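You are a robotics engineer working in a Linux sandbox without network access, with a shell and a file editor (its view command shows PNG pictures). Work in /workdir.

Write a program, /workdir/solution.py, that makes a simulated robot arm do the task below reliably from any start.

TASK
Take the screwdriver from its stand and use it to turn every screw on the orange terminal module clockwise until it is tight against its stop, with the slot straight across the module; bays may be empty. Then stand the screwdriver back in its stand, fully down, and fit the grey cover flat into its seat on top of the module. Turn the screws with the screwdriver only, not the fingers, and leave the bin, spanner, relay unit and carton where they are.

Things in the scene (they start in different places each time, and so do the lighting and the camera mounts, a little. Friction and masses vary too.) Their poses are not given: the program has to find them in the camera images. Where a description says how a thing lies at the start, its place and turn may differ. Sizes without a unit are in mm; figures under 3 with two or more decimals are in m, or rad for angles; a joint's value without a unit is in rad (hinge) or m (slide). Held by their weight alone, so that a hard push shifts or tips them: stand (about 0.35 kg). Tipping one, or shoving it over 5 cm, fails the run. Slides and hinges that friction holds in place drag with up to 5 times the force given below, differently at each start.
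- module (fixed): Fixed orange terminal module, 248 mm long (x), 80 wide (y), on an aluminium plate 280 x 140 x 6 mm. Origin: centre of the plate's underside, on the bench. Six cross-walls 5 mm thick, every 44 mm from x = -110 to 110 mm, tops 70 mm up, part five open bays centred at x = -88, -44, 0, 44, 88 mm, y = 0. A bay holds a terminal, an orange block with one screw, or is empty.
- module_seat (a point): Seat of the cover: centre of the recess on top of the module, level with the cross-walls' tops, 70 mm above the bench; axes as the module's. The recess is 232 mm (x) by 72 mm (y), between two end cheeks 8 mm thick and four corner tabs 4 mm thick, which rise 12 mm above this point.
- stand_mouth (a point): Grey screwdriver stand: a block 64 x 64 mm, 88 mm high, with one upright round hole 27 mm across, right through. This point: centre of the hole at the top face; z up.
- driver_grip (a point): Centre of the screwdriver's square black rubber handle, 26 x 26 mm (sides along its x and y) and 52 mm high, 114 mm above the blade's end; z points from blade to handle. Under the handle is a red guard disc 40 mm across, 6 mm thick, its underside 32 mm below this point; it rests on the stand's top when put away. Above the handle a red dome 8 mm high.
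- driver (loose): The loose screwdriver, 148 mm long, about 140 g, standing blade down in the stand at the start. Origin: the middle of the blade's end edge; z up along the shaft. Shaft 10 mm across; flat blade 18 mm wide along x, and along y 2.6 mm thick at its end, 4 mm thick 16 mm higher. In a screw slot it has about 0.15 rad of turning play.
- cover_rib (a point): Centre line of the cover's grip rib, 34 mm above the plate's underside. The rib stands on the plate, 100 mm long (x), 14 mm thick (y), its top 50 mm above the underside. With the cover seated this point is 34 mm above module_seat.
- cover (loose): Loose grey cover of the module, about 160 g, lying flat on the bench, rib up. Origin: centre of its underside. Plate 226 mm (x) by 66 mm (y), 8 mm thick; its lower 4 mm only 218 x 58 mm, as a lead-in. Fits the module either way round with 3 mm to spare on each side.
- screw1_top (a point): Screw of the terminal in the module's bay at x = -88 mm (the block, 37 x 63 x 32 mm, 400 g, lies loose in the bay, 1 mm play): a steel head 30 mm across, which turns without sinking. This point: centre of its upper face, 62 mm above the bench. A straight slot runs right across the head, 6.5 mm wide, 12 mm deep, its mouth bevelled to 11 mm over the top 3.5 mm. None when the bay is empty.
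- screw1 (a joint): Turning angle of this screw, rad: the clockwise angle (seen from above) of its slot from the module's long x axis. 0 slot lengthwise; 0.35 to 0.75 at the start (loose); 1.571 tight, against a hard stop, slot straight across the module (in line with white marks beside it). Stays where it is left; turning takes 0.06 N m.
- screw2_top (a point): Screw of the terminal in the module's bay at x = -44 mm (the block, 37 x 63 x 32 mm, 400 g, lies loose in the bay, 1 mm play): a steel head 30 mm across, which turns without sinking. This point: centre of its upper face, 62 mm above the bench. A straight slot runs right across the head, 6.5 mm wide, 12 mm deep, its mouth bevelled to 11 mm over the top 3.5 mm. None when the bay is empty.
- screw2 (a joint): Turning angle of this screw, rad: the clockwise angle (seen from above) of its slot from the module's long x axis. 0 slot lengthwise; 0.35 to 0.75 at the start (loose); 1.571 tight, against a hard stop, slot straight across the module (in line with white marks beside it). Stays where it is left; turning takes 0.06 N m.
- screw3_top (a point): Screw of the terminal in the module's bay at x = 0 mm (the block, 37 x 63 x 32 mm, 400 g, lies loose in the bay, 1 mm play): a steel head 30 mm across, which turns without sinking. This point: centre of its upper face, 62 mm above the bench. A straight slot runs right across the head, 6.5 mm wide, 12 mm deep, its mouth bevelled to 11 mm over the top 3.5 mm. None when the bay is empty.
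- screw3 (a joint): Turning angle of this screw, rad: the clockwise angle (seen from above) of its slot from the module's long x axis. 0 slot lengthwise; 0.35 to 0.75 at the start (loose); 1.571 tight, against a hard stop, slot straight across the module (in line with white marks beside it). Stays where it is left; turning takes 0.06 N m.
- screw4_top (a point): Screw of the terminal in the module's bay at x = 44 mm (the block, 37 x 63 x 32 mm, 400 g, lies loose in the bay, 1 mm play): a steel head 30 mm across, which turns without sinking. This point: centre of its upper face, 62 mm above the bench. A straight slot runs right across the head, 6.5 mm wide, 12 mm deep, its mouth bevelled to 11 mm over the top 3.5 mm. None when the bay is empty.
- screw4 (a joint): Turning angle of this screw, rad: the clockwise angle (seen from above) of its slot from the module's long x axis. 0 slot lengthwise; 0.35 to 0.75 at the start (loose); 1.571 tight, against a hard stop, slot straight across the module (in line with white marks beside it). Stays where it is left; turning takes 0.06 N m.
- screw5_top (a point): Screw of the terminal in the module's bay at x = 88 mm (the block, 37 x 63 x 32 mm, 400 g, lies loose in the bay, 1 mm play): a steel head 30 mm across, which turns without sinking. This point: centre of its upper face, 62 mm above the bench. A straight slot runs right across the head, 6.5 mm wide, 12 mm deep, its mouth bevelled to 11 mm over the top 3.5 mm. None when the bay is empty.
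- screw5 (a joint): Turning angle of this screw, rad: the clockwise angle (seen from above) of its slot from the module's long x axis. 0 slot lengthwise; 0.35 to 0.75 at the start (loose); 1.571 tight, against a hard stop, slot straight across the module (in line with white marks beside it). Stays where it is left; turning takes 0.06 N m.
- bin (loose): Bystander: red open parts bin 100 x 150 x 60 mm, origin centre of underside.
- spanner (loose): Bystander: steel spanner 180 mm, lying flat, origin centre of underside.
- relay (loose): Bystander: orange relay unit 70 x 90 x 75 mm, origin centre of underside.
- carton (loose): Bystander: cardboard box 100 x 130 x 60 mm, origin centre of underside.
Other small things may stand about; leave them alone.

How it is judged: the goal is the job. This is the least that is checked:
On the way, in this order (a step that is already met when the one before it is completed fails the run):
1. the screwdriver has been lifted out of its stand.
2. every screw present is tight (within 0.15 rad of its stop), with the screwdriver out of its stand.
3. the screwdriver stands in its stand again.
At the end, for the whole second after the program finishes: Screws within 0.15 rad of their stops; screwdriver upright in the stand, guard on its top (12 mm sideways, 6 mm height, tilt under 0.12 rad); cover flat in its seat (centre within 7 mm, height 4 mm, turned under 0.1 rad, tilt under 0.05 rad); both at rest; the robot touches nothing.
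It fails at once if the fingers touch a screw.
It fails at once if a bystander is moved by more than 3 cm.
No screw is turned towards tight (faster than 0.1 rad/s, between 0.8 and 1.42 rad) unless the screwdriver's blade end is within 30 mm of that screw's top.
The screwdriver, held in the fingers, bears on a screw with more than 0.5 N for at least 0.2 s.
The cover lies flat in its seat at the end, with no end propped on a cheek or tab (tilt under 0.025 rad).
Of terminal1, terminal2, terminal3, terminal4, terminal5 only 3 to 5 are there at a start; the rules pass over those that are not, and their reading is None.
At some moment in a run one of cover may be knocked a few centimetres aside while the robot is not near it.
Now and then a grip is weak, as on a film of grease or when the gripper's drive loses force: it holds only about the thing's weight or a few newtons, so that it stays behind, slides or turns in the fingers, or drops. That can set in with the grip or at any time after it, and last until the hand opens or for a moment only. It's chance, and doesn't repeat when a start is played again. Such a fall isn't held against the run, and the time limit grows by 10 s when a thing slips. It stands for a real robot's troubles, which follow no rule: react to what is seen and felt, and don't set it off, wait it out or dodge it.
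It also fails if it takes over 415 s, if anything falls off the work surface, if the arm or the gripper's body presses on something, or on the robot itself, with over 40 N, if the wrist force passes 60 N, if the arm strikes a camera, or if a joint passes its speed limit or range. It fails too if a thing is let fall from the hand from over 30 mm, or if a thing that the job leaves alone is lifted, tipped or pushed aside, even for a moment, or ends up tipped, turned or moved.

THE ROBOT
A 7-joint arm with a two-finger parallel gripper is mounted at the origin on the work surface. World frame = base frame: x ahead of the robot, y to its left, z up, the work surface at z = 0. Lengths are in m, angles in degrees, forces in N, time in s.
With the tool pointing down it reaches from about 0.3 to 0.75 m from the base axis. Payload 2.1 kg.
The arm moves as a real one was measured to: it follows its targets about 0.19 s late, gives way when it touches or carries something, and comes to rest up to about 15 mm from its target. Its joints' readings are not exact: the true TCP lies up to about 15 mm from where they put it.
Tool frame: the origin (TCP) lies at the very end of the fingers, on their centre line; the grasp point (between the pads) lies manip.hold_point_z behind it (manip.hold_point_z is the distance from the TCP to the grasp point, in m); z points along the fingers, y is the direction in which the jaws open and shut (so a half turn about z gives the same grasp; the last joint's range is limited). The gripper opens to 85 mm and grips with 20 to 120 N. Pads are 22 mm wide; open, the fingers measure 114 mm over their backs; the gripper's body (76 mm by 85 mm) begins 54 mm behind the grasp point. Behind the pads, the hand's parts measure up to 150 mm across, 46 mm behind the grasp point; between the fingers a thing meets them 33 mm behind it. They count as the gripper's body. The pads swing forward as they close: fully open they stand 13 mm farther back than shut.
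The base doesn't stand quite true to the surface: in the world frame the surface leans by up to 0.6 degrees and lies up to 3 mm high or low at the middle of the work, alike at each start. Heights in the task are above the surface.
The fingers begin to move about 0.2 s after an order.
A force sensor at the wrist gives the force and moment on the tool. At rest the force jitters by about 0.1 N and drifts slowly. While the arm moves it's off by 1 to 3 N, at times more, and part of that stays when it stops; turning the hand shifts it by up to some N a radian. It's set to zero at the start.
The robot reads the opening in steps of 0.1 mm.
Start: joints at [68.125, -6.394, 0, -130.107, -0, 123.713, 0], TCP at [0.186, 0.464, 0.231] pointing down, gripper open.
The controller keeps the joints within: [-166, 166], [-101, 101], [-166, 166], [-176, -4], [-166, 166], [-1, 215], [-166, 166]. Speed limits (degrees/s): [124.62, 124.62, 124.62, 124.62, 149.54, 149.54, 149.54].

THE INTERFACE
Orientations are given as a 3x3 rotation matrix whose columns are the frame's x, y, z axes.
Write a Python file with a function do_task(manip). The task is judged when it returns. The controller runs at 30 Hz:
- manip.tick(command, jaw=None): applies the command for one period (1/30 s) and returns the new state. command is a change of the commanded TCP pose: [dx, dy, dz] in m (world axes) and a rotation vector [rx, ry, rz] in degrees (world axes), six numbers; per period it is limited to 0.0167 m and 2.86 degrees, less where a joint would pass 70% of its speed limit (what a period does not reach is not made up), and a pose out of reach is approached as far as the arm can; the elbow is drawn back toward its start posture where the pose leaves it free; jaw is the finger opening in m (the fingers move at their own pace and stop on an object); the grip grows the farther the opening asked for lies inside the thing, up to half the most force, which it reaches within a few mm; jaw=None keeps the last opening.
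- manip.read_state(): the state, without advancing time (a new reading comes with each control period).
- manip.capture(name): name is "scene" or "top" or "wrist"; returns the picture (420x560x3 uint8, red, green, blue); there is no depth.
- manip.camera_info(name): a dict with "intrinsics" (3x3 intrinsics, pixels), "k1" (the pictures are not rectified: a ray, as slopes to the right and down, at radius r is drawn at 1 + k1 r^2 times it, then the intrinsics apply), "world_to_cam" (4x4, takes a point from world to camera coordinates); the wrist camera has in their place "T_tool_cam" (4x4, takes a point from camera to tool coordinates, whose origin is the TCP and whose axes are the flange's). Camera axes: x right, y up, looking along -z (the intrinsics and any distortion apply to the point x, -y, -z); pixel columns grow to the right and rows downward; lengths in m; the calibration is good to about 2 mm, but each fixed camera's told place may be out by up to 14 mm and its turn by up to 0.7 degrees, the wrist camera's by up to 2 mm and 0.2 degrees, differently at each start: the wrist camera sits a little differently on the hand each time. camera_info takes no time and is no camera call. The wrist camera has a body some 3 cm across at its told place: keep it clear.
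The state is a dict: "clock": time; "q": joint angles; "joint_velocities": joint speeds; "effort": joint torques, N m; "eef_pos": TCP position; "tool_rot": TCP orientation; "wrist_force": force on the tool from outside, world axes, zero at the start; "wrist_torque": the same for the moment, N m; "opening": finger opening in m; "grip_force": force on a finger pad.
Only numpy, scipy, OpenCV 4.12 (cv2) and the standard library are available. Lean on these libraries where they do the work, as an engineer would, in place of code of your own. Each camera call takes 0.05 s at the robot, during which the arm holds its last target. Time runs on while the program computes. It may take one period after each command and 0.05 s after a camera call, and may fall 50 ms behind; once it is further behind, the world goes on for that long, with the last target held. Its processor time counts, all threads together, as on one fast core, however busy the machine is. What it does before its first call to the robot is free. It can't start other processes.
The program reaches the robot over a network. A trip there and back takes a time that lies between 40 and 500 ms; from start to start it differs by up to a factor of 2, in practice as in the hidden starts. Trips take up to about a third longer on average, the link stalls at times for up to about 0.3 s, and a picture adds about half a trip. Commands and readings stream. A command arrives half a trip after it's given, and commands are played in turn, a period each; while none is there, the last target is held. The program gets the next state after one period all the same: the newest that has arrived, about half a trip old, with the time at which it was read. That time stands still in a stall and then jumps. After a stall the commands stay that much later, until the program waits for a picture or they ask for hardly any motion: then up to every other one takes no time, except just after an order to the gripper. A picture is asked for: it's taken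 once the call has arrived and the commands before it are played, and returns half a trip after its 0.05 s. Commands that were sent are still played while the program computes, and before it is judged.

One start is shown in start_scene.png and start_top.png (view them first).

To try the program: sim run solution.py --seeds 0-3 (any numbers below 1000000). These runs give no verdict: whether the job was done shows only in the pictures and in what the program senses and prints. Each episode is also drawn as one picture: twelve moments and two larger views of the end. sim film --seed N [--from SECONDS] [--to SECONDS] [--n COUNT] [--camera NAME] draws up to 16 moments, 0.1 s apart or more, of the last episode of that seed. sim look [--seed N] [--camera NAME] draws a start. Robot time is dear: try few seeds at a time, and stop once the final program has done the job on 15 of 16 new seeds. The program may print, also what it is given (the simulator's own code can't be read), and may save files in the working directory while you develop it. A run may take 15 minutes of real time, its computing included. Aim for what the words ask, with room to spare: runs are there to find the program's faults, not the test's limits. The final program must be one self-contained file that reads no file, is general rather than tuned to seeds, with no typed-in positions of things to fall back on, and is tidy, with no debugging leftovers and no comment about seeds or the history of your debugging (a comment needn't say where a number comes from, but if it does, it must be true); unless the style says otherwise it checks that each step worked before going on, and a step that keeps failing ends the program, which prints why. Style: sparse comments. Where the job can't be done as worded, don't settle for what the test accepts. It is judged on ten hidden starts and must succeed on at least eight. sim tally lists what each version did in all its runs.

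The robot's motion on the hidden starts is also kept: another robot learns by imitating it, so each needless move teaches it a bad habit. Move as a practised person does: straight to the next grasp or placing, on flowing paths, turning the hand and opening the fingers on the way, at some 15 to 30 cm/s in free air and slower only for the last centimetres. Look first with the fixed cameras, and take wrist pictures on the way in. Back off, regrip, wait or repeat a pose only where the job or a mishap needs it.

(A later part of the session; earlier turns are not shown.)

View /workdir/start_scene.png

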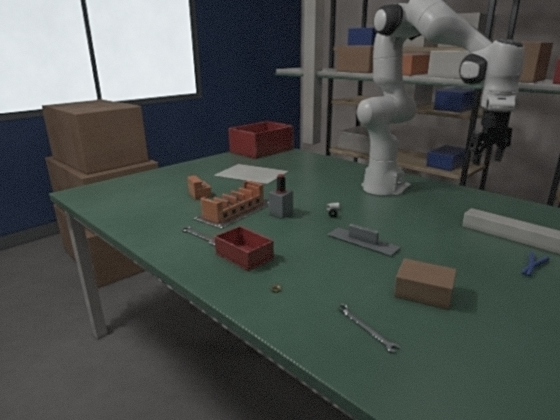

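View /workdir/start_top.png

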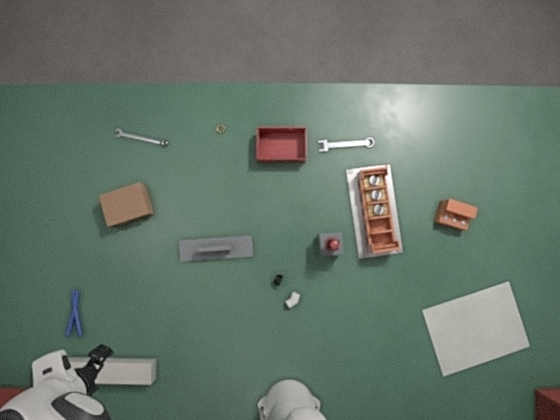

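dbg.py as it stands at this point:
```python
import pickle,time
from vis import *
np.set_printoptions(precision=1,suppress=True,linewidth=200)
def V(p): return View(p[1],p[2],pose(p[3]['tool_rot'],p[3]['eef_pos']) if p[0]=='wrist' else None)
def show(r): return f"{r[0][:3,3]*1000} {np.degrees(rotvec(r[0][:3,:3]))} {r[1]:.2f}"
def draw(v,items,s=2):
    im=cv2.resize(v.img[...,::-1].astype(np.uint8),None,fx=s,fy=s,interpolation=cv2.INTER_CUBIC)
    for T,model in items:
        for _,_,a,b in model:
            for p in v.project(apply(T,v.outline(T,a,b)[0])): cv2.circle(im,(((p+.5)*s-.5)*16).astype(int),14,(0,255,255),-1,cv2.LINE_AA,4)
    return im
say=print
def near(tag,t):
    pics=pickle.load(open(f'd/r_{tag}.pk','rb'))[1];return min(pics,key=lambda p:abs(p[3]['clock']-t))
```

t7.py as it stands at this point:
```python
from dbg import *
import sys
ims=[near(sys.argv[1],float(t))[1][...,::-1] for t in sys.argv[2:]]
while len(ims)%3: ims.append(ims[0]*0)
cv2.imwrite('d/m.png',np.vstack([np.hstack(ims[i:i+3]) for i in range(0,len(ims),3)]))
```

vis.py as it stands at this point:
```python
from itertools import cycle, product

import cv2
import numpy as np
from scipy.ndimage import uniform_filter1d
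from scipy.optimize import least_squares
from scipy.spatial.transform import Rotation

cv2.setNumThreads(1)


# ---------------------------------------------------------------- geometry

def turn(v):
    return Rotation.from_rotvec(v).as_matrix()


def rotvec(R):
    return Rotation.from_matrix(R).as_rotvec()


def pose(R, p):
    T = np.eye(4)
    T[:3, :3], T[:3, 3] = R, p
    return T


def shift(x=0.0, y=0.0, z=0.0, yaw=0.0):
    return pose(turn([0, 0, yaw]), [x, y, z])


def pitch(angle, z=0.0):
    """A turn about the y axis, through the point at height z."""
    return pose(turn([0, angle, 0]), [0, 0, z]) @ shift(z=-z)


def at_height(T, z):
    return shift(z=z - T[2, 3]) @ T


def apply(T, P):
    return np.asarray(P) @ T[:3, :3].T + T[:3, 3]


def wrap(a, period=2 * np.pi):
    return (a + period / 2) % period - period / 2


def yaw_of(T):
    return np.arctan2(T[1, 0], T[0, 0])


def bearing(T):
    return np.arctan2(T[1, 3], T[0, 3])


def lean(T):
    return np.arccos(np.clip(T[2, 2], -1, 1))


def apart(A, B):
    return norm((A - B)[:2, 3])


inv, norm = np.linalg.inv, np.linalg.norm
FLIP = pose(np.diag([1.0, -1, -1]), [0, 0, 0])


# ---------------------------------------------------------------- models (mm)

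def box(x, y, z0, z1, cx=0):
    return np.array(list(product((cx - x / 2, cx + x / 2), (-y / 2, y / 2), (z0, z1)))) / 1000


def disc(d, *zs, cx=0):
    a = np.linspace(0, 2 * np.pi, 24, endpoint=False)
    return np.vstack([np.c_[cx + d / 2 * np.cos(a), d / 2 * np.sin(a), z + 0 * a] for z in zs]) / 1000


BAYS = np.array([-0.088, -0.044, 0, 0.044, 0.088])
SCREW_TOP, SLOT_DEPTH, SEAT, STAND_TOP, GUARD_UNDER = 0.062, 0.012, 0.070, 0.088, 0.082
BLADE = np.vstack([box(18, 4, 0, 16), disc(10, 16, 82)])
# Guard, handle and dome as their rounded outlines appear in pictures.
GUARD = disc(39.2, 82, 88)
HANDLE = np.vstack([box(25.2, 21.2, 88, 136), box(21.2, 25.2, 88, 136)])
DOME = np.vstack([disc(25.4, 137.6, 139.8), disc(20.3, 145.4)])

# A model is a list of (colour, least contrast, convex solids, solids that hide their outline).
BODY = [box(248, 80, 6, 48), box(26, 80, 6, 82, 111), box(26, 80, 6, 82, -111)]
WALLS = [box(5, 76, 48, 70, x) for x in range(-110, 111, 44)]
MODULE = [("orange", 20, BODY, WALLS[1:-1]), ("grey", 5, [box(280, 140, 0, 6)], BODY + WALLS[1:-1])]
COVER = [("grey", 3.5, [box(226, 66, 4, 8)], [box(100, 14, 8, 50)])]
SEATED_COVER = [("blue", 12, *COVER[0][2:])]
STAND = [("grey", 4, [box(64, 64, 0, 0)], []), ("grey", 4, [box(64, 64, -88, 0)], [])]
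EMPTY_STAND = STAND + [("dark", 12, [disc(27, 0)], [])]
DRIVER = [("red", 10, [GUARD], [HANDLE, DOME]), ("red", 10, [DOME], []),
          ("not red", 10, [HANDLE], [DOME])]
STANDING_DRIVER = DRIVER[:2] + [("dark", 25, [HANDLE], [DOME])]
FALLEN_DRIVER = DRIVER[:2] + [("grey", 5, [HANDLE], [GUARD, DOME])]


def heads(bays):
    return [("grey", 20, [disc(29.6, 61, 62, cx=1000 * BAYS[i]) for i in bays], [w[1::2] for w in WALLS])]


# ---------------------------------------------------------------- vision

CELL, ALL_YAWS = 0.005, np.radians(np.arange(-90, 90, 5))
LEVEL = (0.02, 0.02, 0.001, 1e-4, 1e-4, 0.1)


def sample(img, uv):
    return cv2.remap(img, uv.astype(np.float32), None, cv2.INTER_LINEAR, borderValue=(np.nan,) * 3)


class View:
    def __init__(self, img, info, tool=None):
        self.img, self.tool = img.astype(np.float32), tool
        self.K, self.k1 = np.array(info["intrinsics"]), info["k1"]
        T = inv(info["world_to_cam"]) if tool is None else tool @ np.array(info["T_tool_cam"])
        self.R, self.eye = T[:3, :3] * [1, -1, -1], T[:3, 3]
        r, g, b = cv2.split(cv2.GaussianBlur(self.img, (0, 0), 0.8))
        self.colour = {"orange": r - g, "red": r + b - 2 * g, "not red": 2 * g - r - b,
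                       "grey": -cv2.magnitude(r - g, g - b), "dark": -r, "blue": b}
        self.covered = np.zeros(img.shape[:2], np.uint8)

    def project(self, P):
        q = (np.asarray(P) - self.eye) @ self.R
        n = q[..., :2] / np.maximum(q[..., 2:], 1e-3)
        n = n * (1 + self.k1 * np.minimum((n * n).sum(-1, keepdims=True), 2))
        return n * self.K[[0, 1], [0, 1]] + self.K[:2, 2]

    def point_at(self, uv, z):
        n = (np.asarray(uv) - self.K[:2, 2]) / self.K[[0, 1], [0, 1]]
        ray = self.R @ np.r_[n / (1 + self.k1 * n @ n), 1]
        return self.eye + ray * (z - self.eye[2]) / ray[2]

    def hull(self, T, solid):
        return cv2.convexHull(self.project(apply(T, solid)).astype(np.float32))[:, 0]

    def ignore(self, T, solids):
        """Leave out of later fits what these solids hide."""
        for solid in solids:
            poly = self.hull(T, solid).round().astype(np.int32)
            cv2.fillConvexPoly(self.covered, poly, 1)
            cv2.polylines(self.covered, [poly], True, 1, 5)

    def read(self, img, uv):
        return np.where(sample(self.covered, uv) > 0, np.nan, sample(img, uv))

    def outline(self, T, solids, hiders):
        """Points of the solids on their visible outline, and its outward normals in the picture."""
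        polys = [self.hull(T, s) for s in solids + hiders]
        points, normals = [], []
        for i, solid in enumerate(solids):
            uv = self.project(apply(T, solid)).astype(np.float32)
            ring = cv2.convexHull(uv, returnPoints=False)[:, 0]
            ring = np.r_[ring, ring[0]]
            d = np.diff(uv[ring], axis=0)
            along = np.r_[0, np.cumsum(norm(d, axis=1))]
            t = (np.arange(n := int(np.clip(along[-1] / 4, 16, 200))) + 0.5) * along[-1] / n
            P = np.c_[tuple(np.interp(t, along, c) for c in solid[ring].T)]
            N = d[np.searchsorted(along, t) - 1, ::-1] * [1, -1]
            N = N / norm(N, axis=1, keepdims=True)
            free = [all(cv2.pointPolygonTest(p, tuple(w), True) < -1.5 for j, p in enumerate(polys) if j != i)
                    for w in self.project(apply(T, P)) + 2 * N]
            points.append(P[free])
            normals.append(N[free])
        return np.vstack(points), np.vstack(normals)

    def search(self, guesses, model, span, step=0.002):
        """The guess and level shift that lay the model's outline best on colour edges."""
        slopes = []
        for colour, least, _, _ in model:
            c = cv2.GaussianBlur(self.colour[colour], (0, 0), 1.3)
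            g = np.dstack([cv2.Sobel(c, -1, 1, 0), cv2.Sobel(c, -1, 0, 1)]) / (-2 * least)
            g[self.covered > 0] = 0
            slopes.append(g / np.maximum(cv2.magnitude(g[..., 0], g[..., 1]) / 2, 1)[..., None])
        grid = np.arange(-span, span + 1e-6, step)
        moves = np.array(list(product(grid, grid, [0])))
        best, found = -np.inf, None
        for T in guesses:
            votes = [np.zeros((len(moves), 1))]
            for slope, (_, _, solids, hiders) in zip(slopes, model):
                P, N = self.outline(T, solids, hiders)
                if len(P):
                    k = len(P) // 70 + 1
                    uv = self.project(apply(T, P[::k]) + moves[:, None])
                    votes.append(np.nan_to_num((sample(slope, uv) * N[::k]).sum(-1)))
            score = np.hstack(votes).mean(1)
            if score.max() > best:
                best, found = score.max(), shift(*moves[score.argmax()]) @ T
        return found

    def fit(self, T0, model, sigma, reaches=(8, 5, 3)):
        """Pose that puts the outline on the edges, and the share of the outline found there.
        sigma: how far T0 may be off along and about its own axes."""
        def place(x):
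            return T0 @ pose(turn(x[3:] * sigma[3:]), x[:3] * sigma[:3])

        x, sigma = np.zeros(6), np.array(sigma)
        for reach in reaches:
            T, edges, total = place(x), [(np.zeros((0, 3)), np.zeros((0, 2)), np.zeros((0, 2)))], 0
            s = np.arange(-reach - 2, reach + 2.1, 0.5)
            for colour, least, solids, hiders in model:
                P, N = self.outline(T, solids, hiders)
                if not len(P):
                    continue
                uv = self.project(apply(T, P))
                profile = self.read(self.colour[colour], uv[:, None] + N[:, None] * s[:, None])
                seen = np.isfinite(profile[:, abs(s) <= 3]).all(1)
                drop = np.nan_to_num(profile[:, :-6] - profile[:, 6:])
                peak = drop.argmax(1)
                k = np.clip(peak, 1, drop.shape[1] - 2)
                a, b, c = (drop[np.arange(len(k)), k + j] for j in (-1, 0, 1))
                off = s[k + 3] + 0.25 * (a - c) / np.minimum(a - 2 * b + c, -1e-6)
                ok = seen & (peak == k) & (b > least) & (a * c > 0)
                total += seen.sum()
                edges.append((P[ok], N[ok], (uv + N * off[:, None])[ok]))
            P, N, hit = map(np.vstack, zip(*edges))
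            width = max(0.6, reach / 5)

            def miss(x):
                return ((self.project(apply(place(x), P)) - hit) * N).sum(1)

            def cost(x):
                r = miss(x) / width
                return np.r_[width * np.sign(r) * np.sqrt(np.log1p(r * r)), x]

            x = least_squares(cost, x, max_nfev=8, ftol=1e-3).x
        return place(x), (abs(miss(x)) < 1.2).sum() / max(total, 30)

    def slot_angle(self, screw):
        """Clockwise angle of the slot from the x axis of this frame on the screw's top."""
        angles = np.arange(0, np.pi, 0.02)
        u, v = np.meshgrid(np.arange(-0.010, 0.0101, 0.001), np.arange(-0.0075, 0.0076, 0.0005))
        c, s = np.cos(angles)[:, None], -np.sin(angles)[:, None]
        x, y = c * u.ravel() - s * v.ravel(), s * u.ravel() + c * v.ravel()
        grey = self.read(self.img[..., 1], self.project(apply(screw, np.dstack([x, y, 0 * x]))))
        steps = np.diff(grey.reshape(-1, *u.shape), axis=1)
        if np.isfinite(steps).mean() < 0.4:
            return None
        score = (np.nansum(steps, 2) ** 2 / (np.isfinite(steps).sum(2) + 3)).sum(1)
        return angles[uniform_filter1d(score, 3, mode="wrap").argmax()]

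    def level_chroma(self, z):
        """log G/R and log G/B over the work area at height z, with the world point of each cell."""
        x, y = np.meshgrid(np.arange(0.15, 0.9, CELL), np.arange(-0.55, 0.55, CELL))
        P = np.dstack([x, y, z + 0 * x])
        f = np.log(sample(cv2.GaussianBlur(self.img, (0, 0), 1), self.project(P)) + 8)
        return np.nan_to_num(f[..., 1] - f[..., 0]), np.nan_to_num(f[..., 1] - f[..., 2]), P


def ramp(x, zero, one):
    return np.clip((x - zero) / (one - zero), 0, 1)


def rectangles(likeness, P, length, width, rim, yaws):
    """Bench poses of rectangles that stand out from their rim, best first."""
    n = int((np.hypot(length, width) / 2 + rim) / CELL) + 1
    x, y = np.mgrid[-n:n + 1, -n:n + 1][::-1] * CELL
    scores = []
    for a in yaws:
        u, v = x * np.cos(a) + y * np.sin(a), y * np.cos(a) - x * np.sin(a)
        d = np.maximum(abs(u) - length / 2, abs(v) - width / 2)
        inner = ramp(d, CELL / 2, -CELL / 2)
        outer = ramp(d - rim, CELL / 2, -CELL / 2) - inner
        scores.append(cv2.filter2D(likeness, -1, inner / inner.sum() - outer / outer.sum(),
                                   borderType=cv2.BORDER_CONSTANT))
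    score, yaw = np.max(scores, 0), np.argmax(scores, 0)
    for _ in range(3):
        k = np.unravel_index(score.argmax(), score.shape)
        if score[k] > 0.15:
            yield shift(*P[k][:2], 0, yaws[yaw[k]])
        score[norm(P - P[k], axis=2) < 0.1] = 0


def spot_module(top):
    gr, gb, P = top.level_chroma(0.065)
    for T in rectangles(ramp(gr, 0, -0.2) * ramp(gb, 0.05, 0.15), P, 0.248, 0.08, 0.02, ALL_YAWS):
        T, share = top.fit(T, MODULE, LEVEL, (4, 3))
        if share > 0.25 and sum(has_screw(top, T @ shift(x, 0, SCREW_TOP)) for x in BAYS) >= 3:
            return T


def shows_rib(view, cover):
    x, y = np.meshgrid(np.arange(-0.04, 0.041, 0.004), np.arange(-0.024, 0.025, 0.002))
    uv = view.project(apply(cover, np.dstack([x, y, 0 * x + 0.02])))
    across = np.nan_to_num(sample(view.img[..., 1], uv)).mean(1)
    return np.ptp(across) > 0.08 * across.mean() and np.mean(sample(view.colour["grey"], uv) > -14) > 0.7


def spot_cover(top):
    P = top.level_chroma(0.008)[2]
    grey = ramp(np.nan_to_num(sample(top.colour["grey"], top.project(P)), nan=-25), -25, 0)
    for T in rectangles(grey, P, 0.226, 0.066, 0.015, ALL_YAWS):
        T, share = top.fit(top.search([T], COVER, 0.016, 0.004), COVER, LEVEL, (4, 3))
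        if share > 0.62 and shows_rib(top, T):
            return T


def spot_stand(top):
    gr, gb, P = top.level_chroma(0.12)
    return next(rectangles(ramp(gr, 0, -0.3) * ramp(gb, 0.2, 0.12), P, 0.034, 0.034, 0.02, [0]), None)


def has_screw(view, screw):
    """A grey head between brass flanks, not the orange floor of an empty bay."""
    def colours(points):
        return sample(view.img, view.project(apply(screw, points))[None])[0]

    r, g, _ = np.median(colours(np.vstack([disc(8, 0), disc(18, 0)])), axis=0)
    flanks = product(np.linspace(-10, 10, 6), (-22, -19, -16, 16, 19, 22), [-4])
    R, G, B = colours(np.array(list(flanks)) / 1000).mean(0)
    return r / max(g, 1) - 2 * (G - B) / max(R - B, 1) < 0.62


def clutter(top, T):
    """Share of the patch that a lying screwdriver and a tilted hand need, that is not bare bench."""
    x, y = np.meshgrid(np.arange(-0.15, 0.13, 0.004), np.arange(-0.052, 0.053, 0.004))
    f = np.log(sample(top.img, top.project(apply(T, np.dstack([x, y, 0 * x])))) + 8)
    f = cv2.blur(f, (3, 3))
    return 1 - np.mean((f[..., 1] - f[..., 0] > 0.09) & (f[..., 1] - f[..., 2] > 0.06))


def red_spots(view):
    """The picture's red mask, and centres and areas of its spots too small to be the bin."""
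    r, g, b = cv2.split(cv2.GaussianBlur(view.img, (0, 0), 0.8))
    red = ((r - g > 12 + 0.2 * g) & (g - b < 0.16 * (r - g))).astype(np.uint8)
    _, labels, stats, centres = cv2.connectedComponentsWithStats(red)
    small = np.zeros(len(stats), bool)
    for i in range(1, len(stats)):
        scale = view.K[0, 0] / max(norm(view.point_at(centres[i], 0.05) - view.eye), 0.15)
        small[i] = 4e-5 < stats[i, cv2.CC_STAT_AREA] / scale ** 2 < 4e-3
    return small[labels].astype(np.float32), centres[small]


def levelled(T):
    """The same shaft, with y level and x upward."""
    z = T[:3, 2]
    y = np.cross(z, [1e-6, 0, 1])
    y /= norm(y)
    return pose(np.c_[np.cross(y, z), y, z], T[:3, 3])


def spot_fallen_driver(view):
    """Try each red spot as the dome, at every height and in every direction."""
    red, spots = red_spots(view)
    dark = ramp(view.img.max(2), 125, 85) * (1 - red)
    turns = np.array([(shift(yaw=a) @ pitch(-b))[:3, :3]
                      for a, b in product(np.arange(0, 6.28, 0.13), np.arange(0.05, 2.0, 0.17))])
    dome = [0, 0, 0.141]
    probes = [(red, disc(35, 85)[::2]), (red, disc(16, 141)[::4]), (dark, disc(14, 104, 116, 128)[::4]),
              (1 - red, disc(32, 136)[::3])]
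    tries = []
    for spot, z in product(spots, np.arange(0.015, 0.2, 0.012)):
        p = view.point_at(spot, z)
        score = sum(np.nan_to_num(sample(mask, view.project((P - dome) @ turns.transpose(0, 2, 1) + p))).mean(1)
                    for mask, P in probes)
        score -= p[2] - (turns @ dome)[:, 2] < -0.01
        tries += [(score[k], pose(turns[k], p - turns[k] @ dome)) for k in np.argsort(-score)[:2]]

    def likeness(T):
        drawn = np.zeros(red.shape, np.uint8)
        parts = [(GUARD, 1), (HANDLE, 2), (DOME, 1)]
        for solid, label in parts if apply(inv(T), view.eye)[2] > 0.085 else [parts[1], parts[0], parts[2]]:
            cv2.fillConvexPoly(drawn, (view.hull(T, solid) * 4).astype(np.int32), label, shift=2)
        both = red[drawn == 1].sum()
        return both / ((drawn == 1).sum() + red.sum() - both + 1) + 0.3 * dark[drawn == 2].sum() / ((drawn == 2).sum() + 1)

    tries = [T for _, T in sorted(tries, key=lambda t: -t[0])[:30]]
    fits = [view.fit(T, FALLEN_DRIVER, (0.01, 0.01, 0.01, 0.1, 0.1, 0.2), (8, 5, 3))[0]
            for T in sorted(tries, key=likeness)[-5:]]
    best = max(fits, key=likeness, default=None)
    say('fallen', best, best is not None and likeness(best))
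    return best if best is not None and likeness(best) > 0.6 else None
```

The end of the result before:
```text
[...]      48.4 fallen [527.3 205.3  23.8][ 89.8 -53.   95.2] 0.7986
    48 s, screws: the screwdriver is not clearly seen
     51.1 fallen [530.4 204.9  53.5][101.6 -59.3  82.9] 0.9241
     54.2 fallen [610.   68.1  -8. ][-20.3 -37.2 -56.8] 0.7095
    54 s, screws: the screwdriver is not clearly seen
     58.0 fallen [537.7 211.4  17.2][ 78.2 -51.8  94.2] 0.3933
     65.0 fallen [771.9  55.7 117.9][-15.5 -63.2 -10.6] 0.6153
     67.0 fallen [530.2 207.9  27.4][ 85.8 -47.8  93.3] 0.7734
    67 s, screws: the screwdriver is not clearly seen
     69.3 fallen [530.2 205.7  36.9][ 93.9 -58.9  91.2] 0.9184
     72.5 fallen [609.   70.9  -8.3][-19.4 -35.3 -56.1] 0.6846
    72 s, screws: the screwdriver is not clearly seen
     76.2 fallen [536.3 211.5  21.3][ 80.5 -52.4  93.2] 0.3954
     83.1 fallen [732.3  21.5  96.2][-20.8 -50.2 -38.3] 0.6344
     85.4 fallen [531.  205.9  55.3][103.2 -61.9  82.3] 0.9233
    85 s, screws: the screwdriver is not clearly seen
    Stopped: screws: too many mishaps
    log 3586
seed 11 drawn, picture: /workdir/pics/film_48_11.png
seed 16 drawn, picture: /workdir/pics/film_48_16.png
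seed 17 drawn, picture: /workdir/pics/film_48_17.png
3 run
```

```bash
cd /workdir && cat > t7.py <<'E'
from dbg import *
import sys
ims=[near(a.split(':')[0],float(a.split(':')[1]))[1][...,::-1] for a in sys.argv[1:]]
while len(ims)%3: ims.append(ims[0]*0)
cv2.imwrite('d/m.png',np.vstack([np.hstack(ims[i:i+3]) for i in range(0,len(ims),3)]))
E
python3 t7.py 2067:15.2 2067:17.8 2067:25.6 3586:14 3586:17 3586:20.4 3586:27.3 3586:29.3 3586:31.6
```

View /workdir/d/m.png

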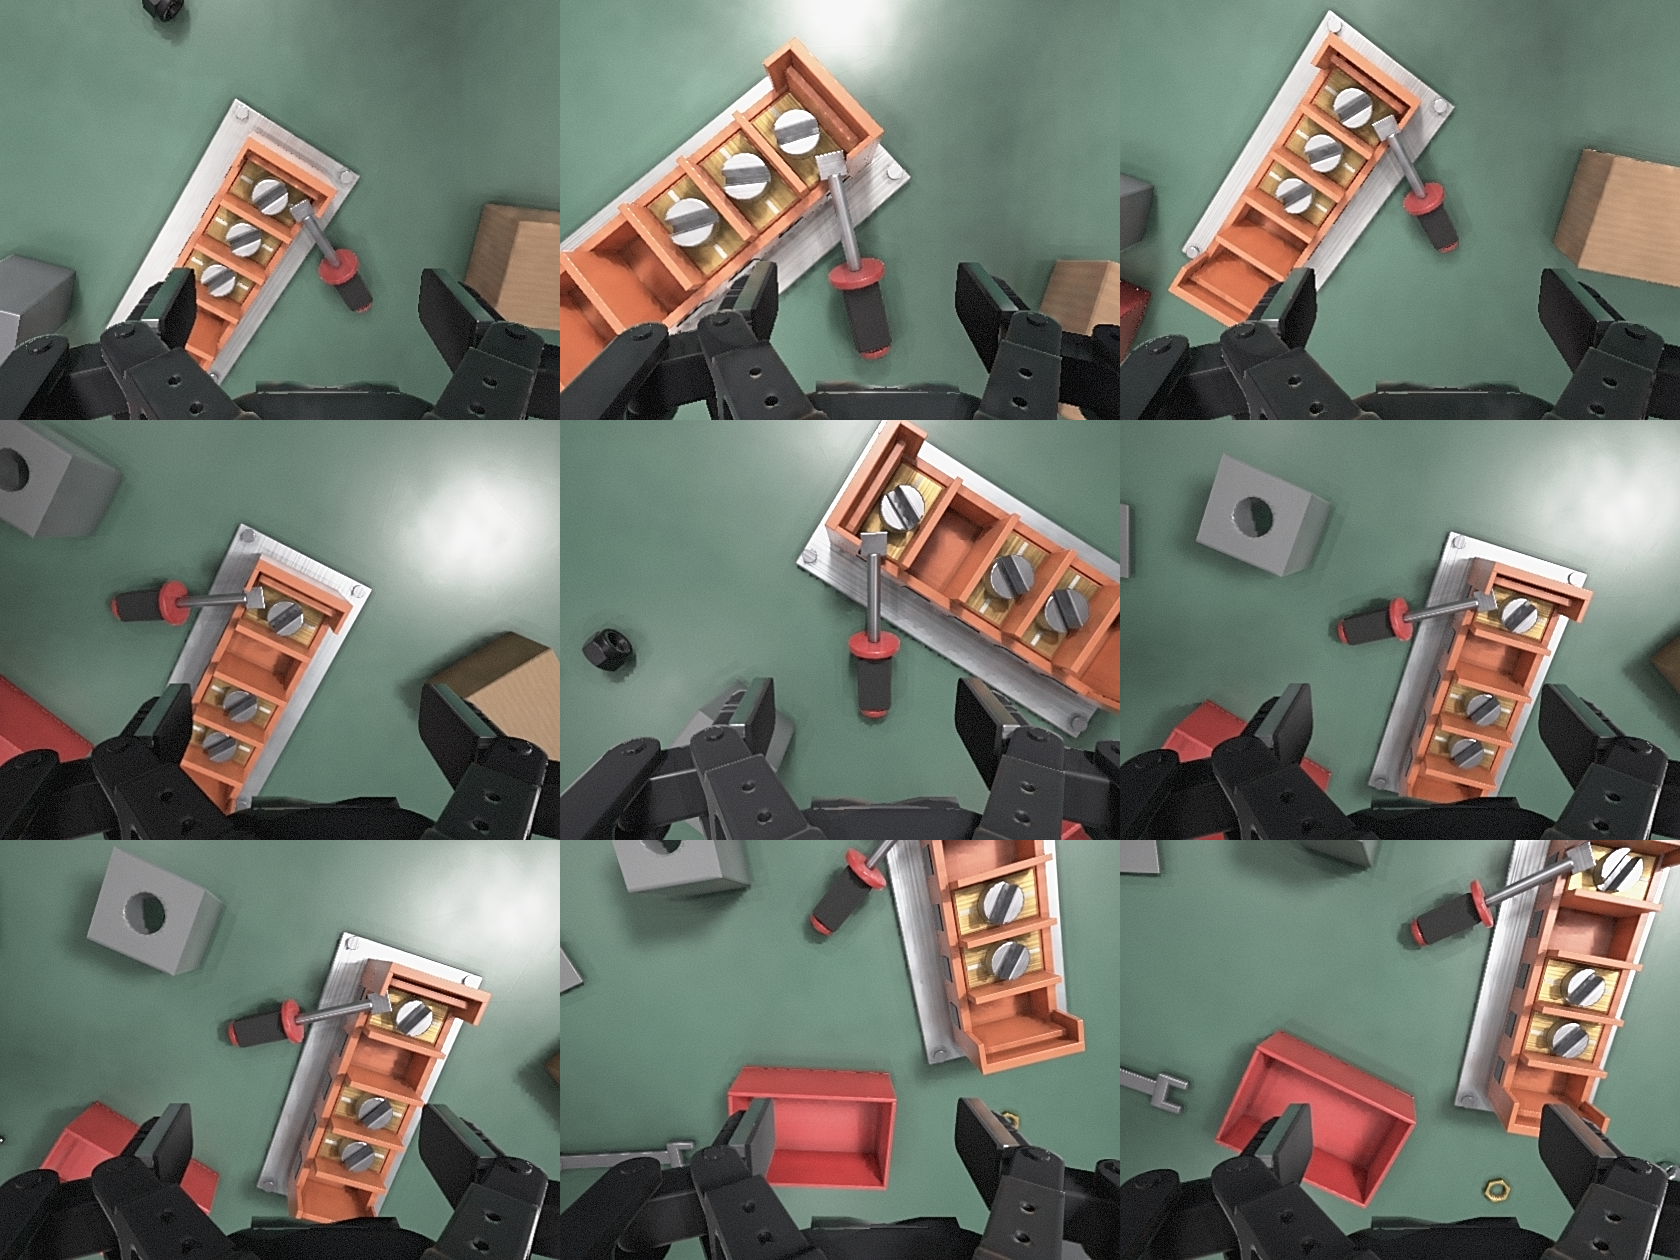

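```bash
cd /workdir && mkdir -p d/keep && cp d/r_{2067,3586,3657,5777,6017}.pk d/keep/ && python3 - <<'E'
s=open('vis.py').read()
a=s.index('def spot_fallen_driver')
s=s[:a]+'''def spot_fallen_driver(view):
    """Try each red spot as the guard and as the dome, at every height and in every direction."""
    red, spots = red_spots(view)
    grey = ramp(view.colour["grey"], -22, -12) * (1 - red)
    dark = ramp(view.img.max(2), 125, 85) * ramp(view.colour["orange"], -16, -8) * (1 - red)
    turns = np.array([(shift(yaw=a) @ pitch(-b))[:3, :3]
                      for a, b in product(np.arange(0, 6.28, 0.13), np.arange(0.05, 2.4, 0.17))])
    probes = [(red, disc(33, 85)[::2]), (red, disc(16, 142)[::4]), (dark, disc(14, 104, 116, 128)[::6]),
              (1 - red, disc(32, 128)[::3]), (grey / 2, disc(0, 15, 35, 55)[::24])]
    tries = []
    for spot, z, anchor in product(spots, np.arange(0.01, 0.17, 0.014), ([0, 0, 0.085], [0, 0, 0.142])):
        p = view.point_at(spot, z)
        score = sum(np.nan_to_num(sample(mask, view.project((P - anchor) @ turns.transpose(0, 2, 1) + p))).mean(1)
                    for mask, P in probes)
        score -= p[2] - (turns @ anchor)[:, 2] < -0.01
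        tries += [(score[k], pose(turns[k], p - turns[k] @ anchor)) for k in np.argsort(-score)[:2]]

    def from_above(T):
        return apply(inv(T), view.eye)[2] > 0.11

    def likeness(T):
        drawn = np.zeros(red.shape, np.uint8)
        for solid, label in [(SHAFT, 3), (GUARD, 1), (HANDLE, 2), (DOME, 1)][::1 if from_above(T) else -1]:
            cv2.fillConvexPoly(drawn, (view.hull(T, solid) * 4).astype(np.int32), label, shift=2)
        near = cv2.dilate(drawn, np.ones((15, 15))) > 0
        labels, overlap = drawn[near], []
        for label, mask in ((1, red[near]), (2, dark[near])):
            overlap.append(mask[labels == label].sum() / ((labels == label).sum() + mask[labels == 0].sum() + 20))
        return np.sqrt(np.prod(overlap)) * (0.7 + 0.3 * (grey[near][labels == 3].sum() + 9) / ((labels == 3).sum() + 9))

    def refine(T):
        model = [DRIVER[0], ("red", 10, [DOME], [] if from_above(T) else [HANDLE]),
                 ("dark", 12, [HANDLE], [GUARD, DOME]), ("grey", 5, [SHAFT], [GUARD])]
        return view.fit(T @ shift(z=0.11), [(c, least, *([s - [0, 0, 0.11] for s in part] for part in parts))
                                            for c, least, *parts in model],
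                        (0.01, 0.01, 0.01, 0.15, 0.15, 0.2))[0] @ shift(z=-0.11)

    tries = [T for _, T in sorted(tries, key=lambda t: -t[0])[:50]]
    best = max(map(refine, sorted(tries, key=likeness)[-6:]), key=likeness, default=None)
    say('fallen', best, best is not None and likeness(best))
    return best if best is not None and likeness(best) > 0.6 else None
'''
s=s.replace('FALLEN_DRIVER = DRIVER[:2] + [("grey", 5, [HANDLE], [GUARD, DOME])]\n','')
s=s.replace('BLADE = np.vstack([box(18, 4, 0, 16), disc(10, 16, 82)])','SHAFT = disc(10, 16, 82)\nBLADE = np.vstack([box(18, 4, 0, 16), SHAFT])')
open('vis.py','w').write(s)
E
cat > t10.py <<'E'
from dbg import *
import glob,vis
last=[None]
vis.say=lambda *a:last.__setitem__(0,a)
tiles=[]
for f in sorted(glob.glob('d/keep/*.pk')):
    for p in pickle.load(open(f,'rb'))[1]:
        if p[0]!='wrist' or p[3]['opening']<.065 or p[3]['clock']>56: continue
        v=V(p);t=time.process_time();spot_fallen_driver(v);t=time.process_time()-t;_,T,l=last[0]
        if T is None: print(f,'none');continue
        print(f[-7:-3],'%.1f'%p[3]['clock'],apply(T,[0,0,.113])*1e3,'lean %.0f head %.0f like %.2f t %.2f'%(np.degrees(lean(T)),np.degrees(np.arctan2(T[1,2],T[0,2])),l,t))
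        im=draw(v,[(T,[(0,0,[s],[]) for s in (GUARD,DOME,HANDLE,SHAFT)])],1.5)
        c=(v.project(apply(T,[0,0,.09]))*1.5).astype(int);c=np.clip(c,150,[690,480])
        im=im[c[1]-150:c[1]+150,c[0]-150:c[0]+150].copy();cv2.putText(im,'%s %.0f %.2f'%(f[-7:-3],p[3]['clock'],l),(2,15),0,.6,(255,0,0),2);tiles.append(im)
while len(tiles)%6: tiles.append(tiles[0]*0)
cv2.imwrite('d/m.png',np.vstack([np.hstack(tiles[i:i+6]) for i in range(0,len(tiles),6)]))
E
python3 t10.py
```

View /workdir/d/m.png

```text
2067 15.4 [570.8 276.6  28.4] lean 105 head 51 like 0.70 t 0.38
2067 17.9 [570.1 276.6  24.8] lean 105 head 51 like 0.77 t 0.46
2067 25.8 [572.  277.6  25.4] lean 104 head 51 like 0.74 t 0.33
2067 32.2 [572.4 279.4  23.7] lean 103 head 51 like 0.73 t 0.50
3586 14.1 [587.1 114.4  28.8] lean 105 head -60 like 0.70 t 0.43
3586 17.2 [585.8 110.6  26.8] lean 104 head -60 like 0.76 t 0.54
3586 20.5 [585.8 112.2  29.2] lean 104 head -61 like 0.70 t 0.64
3586 27.4 [585.  114.1  31. ] lean 104 head -61 like 0.72 t 0.52
3586 29.4 [587.  112.3  30.1] lean 105 head -60 like 0.77 t 0.41
3586 31.7 [586.8 109.9  30.5] lean 103 head -60 like 0.72 t 0.36
3586 34.9 [584.4 115.5  27.2] lean 105 head -59 like 0.82 t 0.51
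3586 38.6 [584.6 111.4  31.6] lean 105 head -60 like 0.73 t 0.49
3586 45.7 [585.1 114.2  31.4] lean 104 head -61 like 0.72 t 0.47
3586 48.3 [586.7 110.1  27.1] lean 104 head -59 like 0.77 t 0.36
3586 50.9 [586.  109.6  29.3] lean 103 head -60 like 0.72 t 0.37
3586 54.1 [584.5 115.5  26.7] lean 105 head -59 like 0.81 t 0.38
3657 13.6 [615.5 140.9  58.6] lean 71 head 93 like 0.74 t 0.34
3657 17.0 [613.8 144.9  54. ] lean 70 head 94 like 0.73 t 0.56
5777 12.6 [ 504.6 -156.    83.7] lean 79 head -107 like 0.76 t 0.33
5777 15.7 [ 503.4 -152.5   84.2] lean 90 head -105 like 0.83 t 0.33
5777 28.1 [ 338.7 -258.9   26.2] lean 98 head -132 like 0.70 t 0.44
5777 31.8 [ 332.5 -250.6   12. ] lean 99 head -132 like 0.75 t 0.45
```

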